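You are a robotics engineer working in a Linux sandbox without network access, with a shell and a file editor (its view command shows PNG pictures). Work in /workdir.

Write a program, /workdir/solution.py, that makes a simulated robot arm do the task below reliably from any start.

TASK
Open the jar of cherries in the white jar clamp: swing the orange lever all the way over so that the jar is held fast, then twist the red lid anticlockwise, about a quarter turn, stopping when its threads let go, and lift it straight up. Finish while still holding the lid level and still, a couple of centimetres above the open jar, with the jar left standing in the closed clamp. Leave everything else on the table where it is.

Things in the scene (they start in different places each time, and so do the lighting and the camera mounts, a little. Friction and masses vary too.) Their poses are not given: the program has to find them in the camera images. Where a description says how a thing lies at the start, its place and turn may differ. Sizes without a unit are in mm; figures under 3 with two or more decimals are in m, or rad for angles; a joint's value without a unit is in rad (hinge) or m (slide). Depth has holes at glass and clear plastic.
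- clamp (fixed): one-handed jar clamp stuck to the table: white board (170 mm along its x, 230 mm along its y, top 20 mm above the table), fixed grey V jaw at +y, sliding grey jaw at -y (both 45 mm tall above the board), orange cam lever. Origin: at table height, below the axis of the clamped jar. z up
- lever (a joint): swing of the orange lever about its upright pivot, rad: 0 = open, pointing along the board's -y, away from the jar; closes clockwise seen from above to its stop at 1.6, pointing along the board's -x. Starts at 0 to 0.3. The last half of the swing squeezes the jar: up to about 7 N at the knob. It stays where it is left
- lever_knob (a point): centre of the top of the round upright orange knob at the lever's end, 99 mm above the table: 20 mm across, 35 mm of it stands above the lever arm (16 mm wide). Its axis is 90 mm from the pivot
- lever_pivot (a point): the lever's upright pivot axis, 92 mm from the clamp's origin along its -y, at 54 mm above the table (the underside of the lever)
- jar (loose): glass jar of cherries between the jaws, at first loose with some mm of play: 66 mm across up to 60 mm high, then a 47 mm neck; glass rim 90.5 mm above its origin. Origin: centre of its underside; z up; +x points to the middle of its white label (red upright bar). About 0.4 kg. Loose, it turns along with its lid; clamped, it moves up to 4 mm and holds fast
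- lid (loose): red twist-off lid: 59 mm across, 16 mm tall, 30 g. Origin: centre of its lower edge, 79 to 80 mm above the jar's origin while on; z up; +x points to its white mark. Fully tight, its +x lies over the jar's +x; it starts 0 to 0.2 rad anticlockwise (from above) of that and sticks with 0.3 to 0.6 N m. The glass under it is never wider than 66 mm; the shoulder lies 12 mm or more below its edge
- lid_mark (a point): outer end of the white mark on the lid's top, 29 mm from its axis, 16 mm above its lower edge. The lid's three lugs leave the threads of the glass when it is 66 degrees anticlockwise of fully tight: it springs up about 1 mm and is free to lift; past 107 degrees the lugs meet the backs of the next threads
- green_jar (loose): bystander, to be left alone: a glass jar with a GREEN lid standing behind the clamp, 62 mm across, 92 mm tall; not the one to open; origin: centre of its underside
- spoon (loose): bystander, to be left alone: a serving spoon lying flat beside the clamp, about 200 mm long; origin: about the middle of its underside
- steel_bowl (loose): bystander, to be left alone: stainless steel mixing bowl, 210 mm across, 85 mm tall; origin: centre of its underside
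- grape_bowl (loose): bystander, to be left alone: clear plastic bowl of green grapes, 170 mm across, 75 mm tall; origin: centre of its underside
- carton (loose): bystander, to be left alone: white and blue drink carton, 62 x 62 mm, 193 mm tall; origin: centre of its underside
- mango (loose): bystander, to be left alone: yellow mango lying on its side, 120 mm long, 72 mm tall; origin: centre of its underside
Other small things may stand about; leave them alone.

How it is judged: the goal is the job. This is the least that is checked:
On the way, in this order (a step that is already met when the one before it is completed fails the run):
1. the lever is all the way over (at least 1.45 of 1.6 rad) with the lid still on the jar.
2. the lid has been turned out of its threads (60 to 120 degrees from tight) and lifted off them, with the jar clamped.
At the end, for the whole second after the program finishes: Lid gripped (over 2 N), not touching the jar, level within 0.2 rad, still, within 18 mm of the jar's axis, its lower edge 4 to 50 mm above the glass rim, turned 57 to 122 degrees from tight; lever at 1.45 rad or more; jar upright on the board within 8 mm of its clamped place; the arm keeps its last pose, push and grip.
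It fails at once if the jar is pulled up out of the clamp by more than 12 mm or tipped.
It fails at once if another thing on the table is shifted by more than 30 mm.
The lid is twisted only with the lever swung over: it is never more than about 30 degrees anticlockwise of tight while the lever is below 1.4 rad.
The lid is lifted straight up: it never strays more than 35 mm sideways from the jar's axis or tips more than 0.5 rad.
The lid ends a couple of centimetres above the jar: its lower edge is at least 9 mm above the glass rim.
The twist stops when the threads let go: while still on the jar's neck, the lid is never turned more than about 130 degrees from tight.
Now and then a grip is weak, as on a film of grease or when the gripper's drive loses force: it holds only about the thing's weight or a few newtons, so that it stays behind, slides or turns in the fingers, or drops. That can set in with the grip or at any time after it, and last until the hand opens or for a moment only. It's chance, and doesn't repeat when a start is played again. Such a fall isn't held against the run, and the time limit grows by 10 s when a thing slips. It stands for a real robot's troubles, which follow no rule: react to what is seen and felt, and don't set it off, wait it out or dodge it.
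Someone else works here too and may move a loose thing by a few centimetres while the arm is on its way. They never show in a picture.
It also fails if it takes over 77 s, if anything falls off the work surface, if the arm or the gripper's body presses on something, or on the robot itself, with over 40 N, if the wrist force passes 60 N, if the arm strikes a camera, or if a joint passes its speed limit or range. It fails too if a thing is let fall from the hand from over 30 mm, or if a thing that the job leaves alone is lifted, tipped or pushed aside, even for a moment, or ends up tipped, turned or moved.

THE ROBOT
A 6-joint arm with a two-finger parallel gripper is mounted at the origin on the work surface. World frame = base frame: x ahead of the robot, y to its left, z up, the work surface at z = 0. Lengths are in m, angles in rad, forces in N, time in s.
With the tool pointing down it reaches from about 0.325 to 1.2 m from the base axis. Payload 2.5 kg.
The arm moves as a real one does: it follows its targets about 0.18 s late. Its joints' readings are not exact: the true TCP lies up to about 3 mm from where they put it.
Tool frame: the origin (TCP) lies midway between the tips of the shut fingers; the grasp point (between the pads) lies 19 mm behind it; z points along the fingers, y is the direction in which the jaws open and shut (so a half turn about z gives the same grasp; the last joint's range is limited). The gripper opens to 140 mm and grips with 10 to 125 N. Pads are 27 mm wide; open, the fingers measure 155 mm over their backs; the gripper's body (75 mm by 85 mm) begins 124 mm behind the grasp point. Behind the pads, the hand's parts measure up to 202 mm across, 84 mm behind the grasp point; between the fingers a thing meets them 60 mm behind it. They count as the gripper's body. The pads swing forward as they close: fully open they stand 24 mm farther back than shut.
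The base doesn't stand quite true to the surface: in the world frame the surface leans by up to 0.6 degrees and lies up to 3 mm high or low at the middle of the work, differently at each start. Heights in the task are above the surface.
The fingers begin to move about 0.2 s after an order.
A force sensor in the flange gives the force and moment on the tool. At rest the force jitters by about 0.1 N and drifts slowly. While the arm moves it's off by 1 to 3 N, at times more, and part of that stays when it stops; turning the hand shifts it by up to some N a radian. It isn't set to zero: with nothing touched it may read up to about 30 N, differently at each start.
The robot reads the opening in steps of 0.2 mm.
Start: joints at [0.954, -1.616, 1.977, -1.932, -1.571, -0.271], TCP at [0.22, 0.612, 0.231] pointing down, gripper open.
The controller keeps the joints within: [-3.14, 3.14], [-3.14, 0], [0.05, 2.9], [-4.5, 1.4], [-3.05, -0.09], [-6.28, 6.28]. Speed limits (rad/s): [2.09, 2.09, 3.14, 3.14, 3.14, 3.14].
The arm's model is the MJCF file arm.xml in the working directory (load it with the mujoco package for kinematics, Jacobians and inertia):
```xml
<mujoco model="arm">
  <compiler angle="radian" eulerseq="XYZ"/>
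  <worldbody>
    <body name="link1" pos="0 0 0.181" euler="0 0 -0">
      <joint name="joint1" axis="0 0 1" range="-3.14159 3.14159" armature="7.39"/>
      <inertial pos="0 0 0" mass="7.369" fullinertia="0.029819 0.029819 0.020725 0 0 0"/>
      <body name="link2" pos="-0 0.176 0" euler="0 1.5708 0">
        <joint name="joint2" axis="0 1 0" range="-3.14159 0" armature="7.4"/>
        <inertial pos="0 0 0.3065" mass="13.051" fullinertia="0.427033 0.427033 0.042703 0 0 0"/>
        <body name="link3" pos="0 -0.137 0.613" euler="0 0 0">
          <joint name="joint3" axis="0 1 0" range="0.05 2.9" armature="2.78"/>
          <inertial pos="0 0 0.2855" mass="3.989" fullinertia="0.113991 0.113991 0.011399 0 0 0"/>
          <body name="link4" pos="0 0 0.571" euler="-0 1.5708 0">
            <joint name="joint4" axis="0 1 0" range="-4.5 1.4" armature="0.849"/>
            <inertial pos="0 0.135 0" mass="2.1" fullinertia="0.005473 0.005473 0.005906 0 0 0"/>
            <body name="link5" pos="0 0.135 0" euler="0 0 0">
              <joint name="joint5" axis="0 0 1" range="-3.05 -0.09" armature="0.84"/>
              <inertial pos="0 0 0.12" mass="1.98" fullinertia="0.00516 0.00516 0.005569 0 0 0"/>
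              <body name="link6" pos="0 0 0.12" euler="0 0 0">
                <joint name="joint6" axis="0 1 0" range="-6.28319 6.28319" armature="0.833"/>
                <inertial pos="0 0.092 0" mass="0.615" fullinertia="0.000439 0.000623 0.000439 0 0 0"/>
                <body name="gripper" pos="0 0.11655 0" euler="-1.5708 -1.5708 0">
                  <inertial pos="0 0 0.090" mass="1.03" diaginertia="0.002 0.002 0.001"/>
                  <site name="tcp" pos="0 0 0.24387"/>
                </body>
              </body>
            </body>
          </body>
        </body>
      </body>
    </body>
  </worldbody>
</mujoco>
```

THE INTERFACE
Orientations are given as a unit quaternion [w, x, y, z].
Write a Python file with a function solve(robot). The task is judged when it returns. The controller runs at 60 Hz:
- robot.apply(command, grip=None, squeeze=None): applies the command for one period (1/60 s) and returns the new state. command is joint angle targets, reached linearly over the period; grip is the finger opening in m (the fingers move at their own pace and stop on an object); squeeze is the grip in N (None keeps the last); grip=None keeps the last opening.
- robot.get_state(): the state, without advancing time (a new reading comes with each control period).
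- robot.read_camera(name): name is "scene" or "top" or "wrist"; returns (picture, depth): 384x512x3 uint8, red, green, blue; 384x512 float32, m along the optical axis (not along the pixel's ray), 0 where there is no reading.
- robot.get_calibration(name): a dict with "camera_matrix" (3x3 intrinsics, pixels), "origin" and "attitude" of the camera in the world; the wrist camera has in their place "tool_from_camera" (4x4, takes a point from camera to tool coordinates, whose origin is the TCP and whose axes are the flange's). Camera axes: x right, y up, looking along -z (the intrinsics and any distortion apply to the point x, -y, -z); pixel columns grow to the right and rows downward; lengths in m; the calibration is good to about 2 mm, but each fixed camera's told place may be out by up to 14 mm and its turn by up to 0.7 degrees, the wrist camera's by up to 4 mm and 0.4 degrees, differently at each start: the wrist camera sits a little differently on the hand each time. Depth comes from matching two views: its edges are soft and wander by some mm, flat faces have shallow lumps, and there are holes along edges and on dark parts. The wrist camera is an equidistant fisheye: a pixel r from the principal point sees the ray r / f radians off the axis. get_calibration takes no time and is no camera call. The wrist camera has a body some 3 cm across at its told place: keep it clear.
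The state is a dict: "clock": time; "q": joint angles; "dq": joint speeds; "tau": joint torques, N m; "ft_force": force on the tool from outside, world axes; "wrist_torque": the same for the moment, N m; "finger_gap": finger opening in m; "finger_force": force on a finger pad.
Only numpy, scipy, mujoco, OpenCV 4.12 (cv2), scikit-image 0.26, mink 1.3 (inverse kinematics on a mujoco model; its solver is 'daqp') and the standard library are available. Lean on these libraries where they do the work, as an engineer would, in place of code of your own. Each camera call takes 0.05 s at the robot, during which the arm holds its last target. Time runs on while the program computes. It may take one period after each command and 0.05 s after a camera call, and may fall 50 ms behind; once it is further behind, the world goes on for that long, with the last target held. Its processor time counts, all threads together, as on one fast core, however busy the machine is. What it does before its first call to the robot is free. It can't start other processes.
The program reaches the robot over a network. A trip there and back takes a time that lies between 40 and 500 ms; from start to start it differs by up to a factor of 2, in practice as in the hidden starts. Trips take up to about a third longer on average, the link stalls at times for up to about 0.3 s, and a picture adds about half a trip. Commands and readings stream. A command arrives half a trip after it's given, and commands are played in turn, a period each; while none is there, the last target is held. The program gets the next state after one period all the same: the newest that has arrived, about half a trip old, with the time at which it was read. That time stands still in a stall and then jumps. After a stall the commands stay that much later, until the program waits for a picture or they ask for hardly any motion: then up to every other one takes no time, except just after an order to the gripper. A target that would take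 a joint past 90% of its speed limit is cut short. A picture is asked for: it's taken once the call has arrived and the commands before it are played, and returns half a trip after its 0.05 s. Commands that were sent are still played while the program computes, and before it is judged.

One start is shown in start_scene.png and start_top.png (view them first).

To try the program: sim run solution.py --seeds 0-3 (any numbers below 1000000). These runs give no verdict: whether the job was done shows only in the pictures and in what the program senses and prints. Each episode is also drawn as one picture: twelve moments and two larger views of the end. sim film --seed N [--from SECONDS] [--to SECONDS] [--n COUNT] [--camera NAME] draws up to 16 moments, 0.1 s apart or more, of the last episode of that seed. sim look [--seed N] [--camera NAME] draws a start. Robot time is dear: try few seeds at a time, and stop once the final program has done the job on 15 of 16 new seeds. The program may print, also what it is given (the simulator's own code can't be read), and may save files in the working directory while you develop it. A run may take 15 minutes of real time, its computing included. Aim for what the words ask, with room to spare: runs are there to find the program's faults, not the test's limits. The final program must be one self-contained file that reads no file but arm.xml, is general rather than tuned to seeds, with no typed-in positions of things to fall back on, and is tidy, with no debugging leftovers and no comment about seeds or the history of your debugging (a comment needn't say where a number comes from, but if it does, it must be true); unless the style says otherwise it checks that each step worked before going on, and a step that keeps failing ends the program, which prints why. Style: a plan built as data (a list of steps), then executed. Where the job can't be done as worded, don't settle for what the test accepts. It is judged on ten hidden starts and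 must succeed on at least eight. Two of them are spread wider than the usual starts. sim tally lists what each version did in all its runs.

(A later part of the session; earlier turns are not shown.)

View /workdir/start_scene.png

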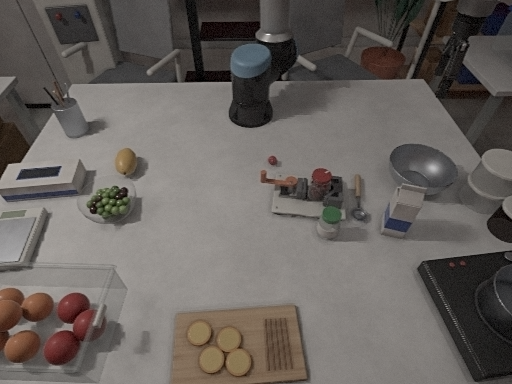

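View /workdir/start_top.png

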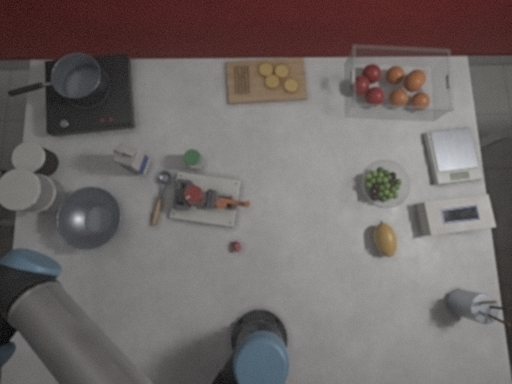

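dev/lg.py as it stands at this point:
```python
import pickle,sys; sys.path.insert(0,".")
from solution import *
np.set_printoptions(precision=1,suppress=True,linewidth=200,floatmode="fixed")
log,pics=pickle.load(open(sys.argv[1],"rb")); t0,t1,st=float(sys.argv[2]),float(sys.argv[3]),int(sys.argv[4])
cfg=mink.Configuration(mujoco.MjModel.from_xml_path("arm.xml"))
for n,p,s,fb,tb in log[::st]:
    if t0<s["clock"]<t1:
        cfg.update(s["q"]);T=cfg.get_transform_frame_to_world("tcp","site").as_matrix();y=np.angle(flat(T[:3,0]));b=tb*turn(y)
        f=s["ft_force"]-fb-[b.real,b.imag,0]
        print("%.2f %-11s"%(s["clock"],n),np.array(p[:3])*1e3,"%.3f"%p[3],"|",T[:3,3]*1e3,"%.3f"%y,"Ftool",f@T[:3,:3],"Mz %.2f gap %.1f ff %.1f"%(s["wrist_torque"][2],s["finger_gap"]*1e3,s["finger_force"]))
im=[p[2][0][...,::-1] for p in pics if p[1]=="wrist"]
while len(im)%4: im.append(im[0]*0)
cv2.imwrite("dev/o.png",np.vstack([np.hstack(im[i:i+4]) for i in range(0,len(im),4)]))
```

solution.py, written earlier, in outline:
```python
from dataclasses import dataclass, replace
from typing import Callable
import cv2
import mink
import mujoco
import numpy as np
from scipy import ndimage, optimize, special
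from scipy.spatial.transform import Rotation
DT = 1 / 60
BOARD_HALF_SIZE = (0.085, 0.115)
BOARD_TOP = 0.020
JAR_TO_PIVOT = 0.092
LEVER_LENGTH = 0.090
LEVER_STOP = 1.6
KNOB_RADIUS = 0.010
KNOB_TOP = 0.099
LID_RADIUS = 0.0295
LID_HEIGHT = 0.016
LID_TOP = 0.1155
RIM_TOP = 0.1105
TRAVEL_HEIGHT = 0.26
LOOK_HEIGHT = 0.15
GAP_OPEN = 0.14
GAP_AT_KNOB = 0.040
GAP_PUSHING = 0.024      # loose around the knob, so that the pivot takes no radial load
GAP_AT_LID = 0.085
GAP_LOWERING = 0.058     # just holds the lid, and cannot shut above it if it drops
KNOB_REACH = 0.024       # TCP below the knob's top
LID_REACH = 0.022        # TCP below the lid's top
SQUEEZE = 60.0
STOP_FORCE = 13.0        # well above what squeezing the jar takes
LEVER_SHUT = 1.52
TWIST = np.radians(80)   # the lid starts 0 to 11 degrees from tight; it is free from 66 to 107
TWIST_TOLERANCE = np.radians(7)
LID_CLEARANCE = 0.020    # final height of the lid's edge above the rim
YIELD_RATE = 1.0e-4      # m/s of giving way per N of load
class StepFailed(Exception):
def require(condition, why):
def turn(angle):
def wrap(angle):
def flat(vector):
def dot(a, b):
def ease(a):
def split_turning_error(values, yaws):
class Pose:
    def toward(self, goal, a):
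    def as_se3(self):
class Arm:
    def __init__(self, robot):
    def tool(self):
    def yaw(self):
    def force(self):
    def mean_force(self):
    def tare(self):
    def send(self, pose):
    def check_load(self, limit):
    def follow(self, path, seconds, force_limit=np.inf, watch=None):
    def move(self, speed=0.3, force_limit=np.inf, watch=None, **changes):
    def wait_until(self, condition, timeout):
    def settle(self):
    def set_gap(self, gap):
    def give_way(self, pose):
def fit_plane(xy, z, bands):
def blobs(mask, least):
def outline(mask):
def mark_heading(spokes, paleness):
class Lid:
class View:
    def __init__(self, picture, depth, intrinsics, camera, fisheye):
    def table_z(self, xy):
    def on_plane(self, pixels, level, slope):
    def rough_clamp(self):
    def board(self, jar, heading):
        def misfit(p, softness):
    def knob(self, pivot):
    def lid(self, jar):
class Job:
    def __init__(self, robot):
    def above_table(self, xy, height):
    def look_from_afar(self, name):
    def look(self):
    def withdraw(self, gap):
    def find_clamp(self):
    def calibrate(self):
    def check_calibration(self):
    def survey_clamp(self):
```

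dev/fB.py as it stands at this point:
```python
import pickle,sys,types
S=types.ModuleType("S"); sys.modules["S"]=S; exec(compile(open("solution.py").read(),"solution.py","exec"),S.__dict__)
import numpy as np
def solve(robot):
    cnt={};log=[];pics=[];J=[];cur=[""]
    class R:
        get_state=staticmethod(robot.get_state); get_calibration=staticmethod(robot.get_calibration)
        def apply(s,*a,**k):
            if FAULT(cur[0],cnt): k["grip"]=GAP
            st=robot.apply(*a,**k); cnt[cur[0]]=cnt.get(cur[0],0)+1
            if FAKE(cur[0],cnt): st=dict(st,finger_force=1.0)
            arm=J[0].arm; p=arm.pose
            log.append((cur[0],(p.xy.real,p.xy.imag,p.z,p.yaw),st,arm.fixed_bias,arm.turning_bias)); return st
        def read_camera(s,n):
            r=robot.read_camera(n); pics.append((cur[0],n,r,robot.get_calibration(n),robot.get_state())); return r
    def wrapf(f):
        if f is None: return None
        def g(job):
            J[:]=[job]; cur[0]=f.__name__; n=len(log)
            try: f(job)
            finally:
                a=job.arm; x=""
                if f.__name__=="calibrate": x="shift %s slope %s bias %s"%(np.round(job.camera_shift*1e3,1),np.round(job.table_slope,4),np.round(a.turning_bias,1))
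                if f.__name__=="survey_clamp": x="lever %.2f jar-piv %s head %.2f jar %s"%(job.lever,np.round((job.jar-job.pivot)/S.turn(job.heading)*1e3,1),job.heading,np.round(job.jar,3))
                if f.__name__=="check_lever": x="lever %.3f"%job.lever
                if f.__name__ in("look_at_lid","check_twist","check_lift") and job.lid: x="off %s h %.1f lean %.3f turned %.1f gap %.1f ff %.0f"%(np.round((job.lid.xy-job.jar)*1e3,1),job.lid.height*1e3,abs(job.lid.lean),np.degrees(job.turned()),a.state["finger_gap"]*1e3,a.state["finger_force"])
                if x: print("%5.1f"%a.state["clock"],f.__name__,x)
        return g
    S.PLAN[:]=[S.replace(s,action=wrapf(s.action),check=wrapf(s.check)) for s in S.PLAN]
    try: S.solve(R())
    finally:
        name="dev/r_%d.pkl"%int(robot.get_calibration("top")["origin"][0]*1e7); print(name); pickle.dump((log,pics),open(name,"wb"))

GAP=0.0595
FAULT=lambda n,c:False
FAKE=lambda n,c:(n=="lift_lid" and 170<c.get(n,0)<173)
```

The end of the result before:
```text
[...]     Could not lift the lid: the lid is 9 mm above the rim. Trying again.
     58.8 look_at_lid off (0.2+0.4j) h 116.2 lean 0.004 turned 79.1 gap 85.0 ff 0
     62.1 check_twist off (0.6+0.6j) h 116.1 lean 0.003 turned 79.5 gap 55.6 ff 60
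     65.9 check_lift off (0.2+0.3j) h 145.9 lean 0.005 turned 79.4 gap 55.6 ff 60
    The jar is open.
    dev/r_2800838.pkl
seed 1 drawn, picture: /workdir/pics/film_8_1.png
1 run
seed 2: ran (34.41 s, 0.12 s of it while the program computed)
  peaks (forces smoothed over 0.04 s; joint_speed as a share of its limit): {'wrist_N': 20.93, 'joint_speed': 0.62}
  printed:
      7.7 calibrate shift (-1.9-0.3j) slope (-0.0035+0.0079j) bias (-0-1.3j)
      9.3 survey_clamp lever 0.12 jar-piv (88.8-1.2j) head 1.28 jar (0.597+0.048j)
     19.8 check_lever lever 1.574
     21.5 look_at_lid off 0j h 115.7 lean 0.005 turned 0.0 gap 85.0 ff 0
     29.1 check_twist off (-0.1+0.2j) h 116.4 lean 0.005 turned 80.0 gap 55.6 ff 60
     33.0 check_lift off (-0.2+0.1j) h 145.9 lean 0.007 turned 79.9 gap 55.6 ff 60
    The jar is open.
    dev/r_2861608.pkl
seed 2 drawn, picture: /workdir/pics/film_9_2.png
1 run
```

```bash
cd /workdir; sed -i 's/170<c.get(n,0)<173/150<c.get(n,0)<153/' dev/fB.py; sim run dev/fB.py --seeds 3; sim run dev/run.py --seeds 20-25
```

```text
seed 3: ran (51.19 s, 0.16 s of it while the program computed)
  peaks (forces smoothed over 0.04 s; joint_speed as a share of its limit): {'wrist_N': 27.58, 'joint_speed': 0.62}
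  printed:
      7.9 calibrate shift (1.1+0.5j) slope (0.0049+0.0043j) bias (0.7-0.4j)
      9.4 survey_clamp lever 0.13 jar-piv (88.2+2.4j) head 1.63 jar (0.59-0.003j)
     20.5 check_lever lever 1.590
     22.1 look_at_lid off 0j h 115.3 lean 0.001 turned 0.0 gap 85.0 ff 0
     29.6 check_twist off (-0.4+0.5j) h 116.1 lean 0.006 turned 79.4 gap 55.4 ff 60
    Could not lift the lid: the grip is only 1 N. Trying again.
     37.1 look_at_lid off (-0.3+0.1j) h 116.2 lean 0.002 turned 81.0 gap 85.0 ff 0
     40.3 check_twist off (-0.6+0.4j) h 116.1 lean 0.005 turned 79.8 gap 55.4 ff 60
    Could not lift the lid: the grip is only 1 N. Trying again.
     42.8 look_at_lid off (-0.5+0.2j) h 116.3 lean 0.003 turned 80.8 gap 85.0 ff 0
     46.0 check_twist off (-0.9+0.4j) h 116.1 lean 0.005 turned 80.7 gap 55.4 ff 60
     49.7 check_lift off (-0.7+0.2j) h 145.8 lean 0.005 turned 80.4 gap 55.4 ff 60
    The jar is open.
    dev/r_2881432.pkl
seed 3 drawn, picture: /workdir/pics/film_10_3.png
1 run
seed 20: ran (33.28 s, 0.14 s of it while the program computed)
  peaks (forces smoothed over 0.04 s; joint_speed as a share of its limit): {'wrist_N': 22.34, 'joint_speed': 0.62}
  printed:
      7.3 calibrate shift (0.7+0.6j) slope (0.0005-0.0053j) bias (3.6+2.4j)
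      8.8 survey_clamp lever 0.08 jar-piv (87.2-0.1j) head 1.59 jar (0.503+0.082j)
     19.1 check_lever lever 1.586
     20.7 look_at_lid off 0j h 115.6 lean 0.000 turned 0.0 gap 85.0 ff 0
     28.1 check_twist off (0.1+0.5j) h 116.3 lean 0.004 turned 81.7 gap 55.4 ff 60
     31.9 check_lift off 0.6j h 145.9 lean 0.004 turned 80.9 gap 55.4 ff 60
    The jar is open.
    dev/r_2992532.pkl
seed 21: ran (32.52 s, 0.16 s of it while the program computed)
  peaks (forces smoothed over 0.04 s; joint_speed as a share of its limit): {'wrist_N': 19.66, 'joint_speed': 0.62}
  printed:
      7.2 calibrate shift (2.3-0j) slope (-0.0143-0.0043j) bias (0.9-0.4j)
      8.8 survey_clamp lever 0.28 jar-piv (89.9-2.1j) head 1.28 jar (0.589+0.121j)
     18.6 check_lever lever 1.575
     20.2 look_at_lid off 0j h 115.8 lean 0.003 turned 0.0 gap 85.0 ff 0
     27.5 check_twist off (-0.2+0.4j) h 116.4 lean 0.003 turned 80.2 gap 55.6 ff 60
     31.1 check_lift off (-0.4+0.5j) h 145.8 lean 0.006 turned 79.5 gap 55.6 ff 60
    The jar is open.
    dev/r_3166020.pkl
seed 22: ran (34.01 s, 0.17 s of it while the program computed)
  peaks (forces smoothed over 0.04 s; joint_speed as a share of its limit): {'wrist_N': 22.08, 'joint_speed': 0.59}
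  printed:
      8.0 calibrate shift (0.6-0.1j) slope (-0.009-0.0015j) bias (-1.1+0.9j)
      9.4 survey_clamp lever 0.13 jar-piv (89.6-0.9j) head 1.68 jar (0.629-0j)
     20.0 check_lever lever 1.585
     21.7 look_at_lid off 0j h 115.5 lean 0.002 turned 0.0 gap 85.0 ff 0
     29.0 check_twist off (0.4-0.1j) h 116.3 lean 0.005 turned 79.5 gap 56.0 ff 60
     32.6 check_lift off (0.2-0.1j) h 145.8 lean 0.006 turned 79.6 gap 56.0 ff 60
    The jar is open.
    dev/r_2781105.pkl
seed 23: ran (33.89 s, 0.11 s of it while the program computed)
  peaks (forces smoothed over 0.04 s; joint_speed as a share of its limit): {'wrist_N': 25.2, 'joint_speed': 0.62}
  printed:
      7.5 calibrate shift (-0.2-0.2j) slope (-0.0018-0.0053j) bias (2.4-3.1j)
      9.0 survey_clamp lever 0.12 jar-piv (89.4+0.7j) head 1.90 jar (0.635+0.18j)
     19.7 check_lever lever 1.579
     21.3 look_at_lid off 0j h 115.6 lean 0.002 turned 0.0 gap 85.0 ff 0
     28.8 check_twist off (-0.1+0.4j) h 116.3 lean 0.002 turned 79.6 gap 55.4 ff 60
     32.5 check_lift off (-0.3+0.3j) h 145.8 lean 0.002 turned 79.8 gap 55.4 ff 60
    The jar is open.
    dev/r_2912771.pkl
seed 24: ran (33.72 s, 0.07 s of it while the program computed)
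  peaks (forces smoothed over 0.04 s; joint_speed as a share of its limit): {'wrist_N': 23.47, 'joint_speed': 0.6}
  printed:
      7.3 calibrate shift (4.5+4j) slope (0.0008+0.0091j) bias (-0.4+1.7j)
      9.0 survey_clamp lever 0.29 jar-piv (88.3-0.8j) head 1.58 jar (0.503+0.067j)
     19.3 check_lever lever 1.581
     20.9 look_at_lid off 0j h 115.4 lean 0.003 turned 0.0 gap 85.0 ff 0
     28.6 check_twist off (0.3+0.2j) h 116.2 lean 0.003 turned 79.5 gap 56.0 ff 60
     32.3 check_lift off (-0.1+0.2j) h 145.8 lean 0.004 turned 79.2 gap 55.8 ff 60
    The jar is open.
    dev/r_2846728.pkl
seed 25: ran (36.36 s, 0.1 s of it while the program computed)
  peaks (forces smoothed over 0.04 s; joint_speed as a share of its limit): {'wrist_N': 25.41, 'joint_speed': 0.62}
  printed:
      8.7 calibrate shift (0.2+3.4j) slope (-0.0123-0.0004j) bias (-0.4+0.1j)
     10.4 survey_clamp lever 0.08 jar-piv (87.3+1.5j) head 1.48 jar (0.579-0.13j)
     21.4 check_lever lever 1.570
     23.2 look_at_lid off 0j h 115.5 lean 0.001 turned 0.0 gap 85.0 ff 0
     30.9 check_twist off (0.4-0.4j) h 116.1 lean 0.006 turned 80.1 gap 55.6 ff 60
     34.9 check_lift off (0.3-0.2j) h 145.8 lean 0.004 turned 79.6 gap 55.6 ff 60
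    The jar is open.
    dev/r_2886755.pkl
seed 20 drawn, picture: /workdir/pics/film_16_20.png
seed 21 drawn, picture: /workdir/pics/film_16_21.png
seed 22 drawn, picture: /workdir/pics/film_16_22.png
seed 23 drawn, picture: /workdir/pics/film_16_23.png
seed 24 drawn, picture: /workdir/pics/film_16_24.png
seed 25 drawn, picture: /workdir/pics/film_16_25.png
6 run
```

```bash
cd /workdir; python dev/lg.py dev/r_2881432.pkl 32 36.5 12 | cut -c1-45,75-; cat > dev/m.py <<'E'
import pickle,glob,sys; sys.path.insert(0,".")
import solution as S
from solution import *
cfg=mink.Configuration(mujoco.MjModel.from_xml_path("arm.xml"))
C=[]
def mh(spokes,pal):
    ring = (np.abs(spokes) > 0.014) & (np.abs(spokes) < 0.026)
    d = np.round(np.degrees(np.angle(spokes[ring]))).astype(int) % 360
    s,c=(ndimage.gaussian_filter1d(np.bincount(d,w,360),4.,mode="wrap") for w in (pal[ring],np.ones(len(d))))
    p=s/c; k=p-np.maximum(np.roll(p,22),np.roll(p,-22)); k=np.roll(k,-k.argmax()); C.append((k[0],k[25:-25].max())); return 0
S.mark_heading=mh
tiles=[]
for f in sorted(glob.glob("dev/r_*.pkl")):
    log,pics=pickle.load(open(f,"rb")); C.clear(); x=""
    for st,n,(im,dep),c,s in pics:
        hsv=cv2.cvtColor(im,cv2.COLOR_RGB2HSV)
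        if n=="top":
            M=np.eye(4);M[:3,:3]=Rotation.from_quat(np.roll(c["attitude"],-1)).as_matrix();M[:3,3]=c["origin"]
            v=View(im,dep,c["camera_matrix"],M,False); jar,h=v.rough_clamp(); d=abs(v.xy-jar)
            x+="top red %d lever %d board %.2f "%((v.red&(abs(v.height-LID_TOP)<.015)&(d<.05)).sum(),(v.orange&(v.height>.045)&(d>.06)&(d<.2)).sum(),(abs(v.height[v.valid&(d<.12)]-.02)<.008).mean()); continue
        cfg.update(s["q"]);T=cfg.get_transform_frame_to_world("tcp","site").as_matrix()
        v=View(im,dep,c["camera_matrix"],T@c["tool_from_camera"],True)
        if st=="check_lever":
            m=(abs(v.height-KNOB_TOP)<.004)&(abs(v.xy-flat(T[:3,3]))<.02); x+="knob %d/%d hsv %s "%((m&v.orange).sum(),m.sum(),np.median(hsv[m],0))
        else: l=v.lid(jar)
    m=(abs(v.height-l.height)<.002)&(abs(v.xy-l.xy)<.025)
    C_=np.array(C); print(x,"lid",np.median((hsv[m].astype(int)+[90,0,0])%[180,999,999]-[90,0,0],0),"mark min %.2f second %.2f"%(C_[:,0].min(),C_[:,1].max()))
    tiles.append(cv2.resize(im[130:310,170:350,::-1],None,fx=2,fy=2))
while len(tiles)%5: tiles.append(tiles[0]*0)
cv2.imwrite("dev/o.png",np.vstack([np.hstack(tiles[i:i+5]) for i in range(0,len(tiles),5)]))
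E
python dev/m.py; sim film --seed 24 --from 22 --to 33.5 --n 6 --camera scene
```

View /workdir/dev/o.png

```text
32.12 lift_lid    [589.6  -1.9 122.7] 1.453 |ool [ 0.2 -0.4  0.3] Mz -0.03 gap 55.4 ff 60.0
32.33 look_at_lid [589.6  -1.9 122.9] 1.453 |ool [-0.2 -0.0  1.3] Mz -0.03 gap 55.4 ff 60.0
32.52 look_at_lid [589.6  -1.9 122.9] 1.453 |ool [-0.3 -0.4  0.7] Mz -0.03 gap 56.5 ff 42.3
33.04 look_at_lid [589.6  -1.9 122.9] 1.453 |ool [ 0.0 -0.4  0.6] Mz -0.03 gap 58.1 ff 13.0
33.24 look_at_lid [589.6  -1.9 122.0] 1.453 |ool [ 0.0 -0.5  0.5] Mz -0.02 gap 58.1 ff 13.0
33.42 look_at_lid [589.6  -1.9 119.2] 1.453 |ool [-0.5 -0.4  0.7] Mz -0.02 gap 58.1 ff 13.0
33.63 look_at_lid [589.6  -1.9 114.7] 1.453 |ool [ 0.6 -0.6  0.8] Mz -0.03 gap 58.1 ff 13.0
33.84 look_at_lid [589.6  -1.9 109.1] 1.453 |ool [ 1.1 -0.1  0.3] Mz -0.02 gap 58.1 ff 13.0
34.04 look_at_lid [589.6  -1.9 103.5] 1.453 |ool [-0.3 -0.1  0.1] Mz -0.03 gap 58.1 ff 13.0
34.23 look_at_lid [589.6  -1.9  99.2] 1.453 |ool [ 0.3 -0.1  0.3] Mz -0.03 gap 58.1 ff 13.0
34.41 look_at_lid [589.6  -1.9  96.8] 1.453 |ool [-0.1 -0.6  0.6] Mz -0.03 gap 58.1 ff 13.0
34.62 look_at_lid [589.6  -1.9  96.2] 1.453 |ool [0.3 0.3 1.0] Mz -0.04 gap 58.1 ff 13.0
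34.84 look_at_lid [589.6  -1.9  96.2] 1.453 |ool [0.2 0.2 0.2] Mz -0.03 gap 58.1 ff 13.0
35.03 look_at_lid [589.6  -1.9  96.2] 1.453 |ool [ 0.1 -0.2  0.8] Mz -0.03 gap 58.1 ff 13.0
35.23 look_at_lid [589.6  -1.9  96.2] 1.453 |ool [ 0.2 -0.1  0.1] Mz -0.04 gap 58.1 ff 13.0
35.44 look_at_lid [589.6  -1.9  96.2] 1.453 |ool [ 0.3 -0.5  0.2] Mz -0.03 gap 82.5 ff 0.0
35.63 look_at_lid [589.6  -1.9 101.4] 1.453 |ool [-0.0 -0.1  0.1] Mz -0.02 gap 85.0 ff 0.0
35.83 look_at_lid [589.6  -1.9 123.9] 1.453 |ool [0.1 0.2 0.3] Mz -0.04 gap 85.0 ff 0.0
36.03 look_at_lid [589.6  -1.9 145.3] 1.453 |ool [ 0.8 -0.0  1.0] Mz -0.03 gap 85.0 ff 0.0
36.23 look_at_lid [589.6  -1.9 149.4] 1.453 |ool [ 0.5 -0.1  0.4] Mz -0.03 gap 85.0 ff 0.0
36.44 look_at_lid [589.7  -1.9 149.4] 1.453 |ool [-0.5 -0.6 -0.3] Mz -0.02 gap 85.0 ff 0.0
top red 212 lever 195 board 0.38 knob 260/260 hsv [ 11. 138. 149.]  lid [  0. 154. 133.] mark min 0.41 second 0.02
top red 218 lever 179 board 0.38 knob 246/249 hsv [  9. 124. 146.]  lid [  0. 139. 143.] mark min 0.37 second 0.01
top red 199 lever 184 board 0.41 knob 267/268 hsv [ 10.  135.5 152. ]  lid [  0. 152. 141.] mark min 0.41 second 0.02
top red 207 lever 194 board 0.39 knob 255/256 hsv [ 11. 142. 148.]  lid [  0. 149. 126.] mark min 0.42 second 0.01
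top red 212 lever 207 board 0.37 knob 238/238 hsv [ 10. 137. 160.]  lid [  0. 153. 138.] mark min 0.37 second 0.01
top red 191 lever 120 board 0.38 knob 251/251 hsv [  9. 143. 153.]  lid [  0. 150. 108.] mark min 0.41 second 0.02
top red 200 lever 159 board 0.37 knob 277/277 hsv [  9. 145. 145.]  lid [  0. 134. 145.] mark min 0.39 second 0.02
top red 224 lever 204 board 0.40 knob 255/255 hsv [ 11. 138. 154.]  lid [  0. 142. 138.] mark min 0.36 second 0.01
top red 225 lever 185 board 0.40 knob 261/262 hsv [ 11.  126.5 151. ]  lid [  0. 136. 141.] mark min 0.36 second 0.01
top red 184 lever 171 board 0.40 knob 273/273 hsv [ 10. 138. 156.]  lid [  0. 154. 132.] mark min 0.40 second 0.01
picture: /workdir/pics/part_0_24.png
```

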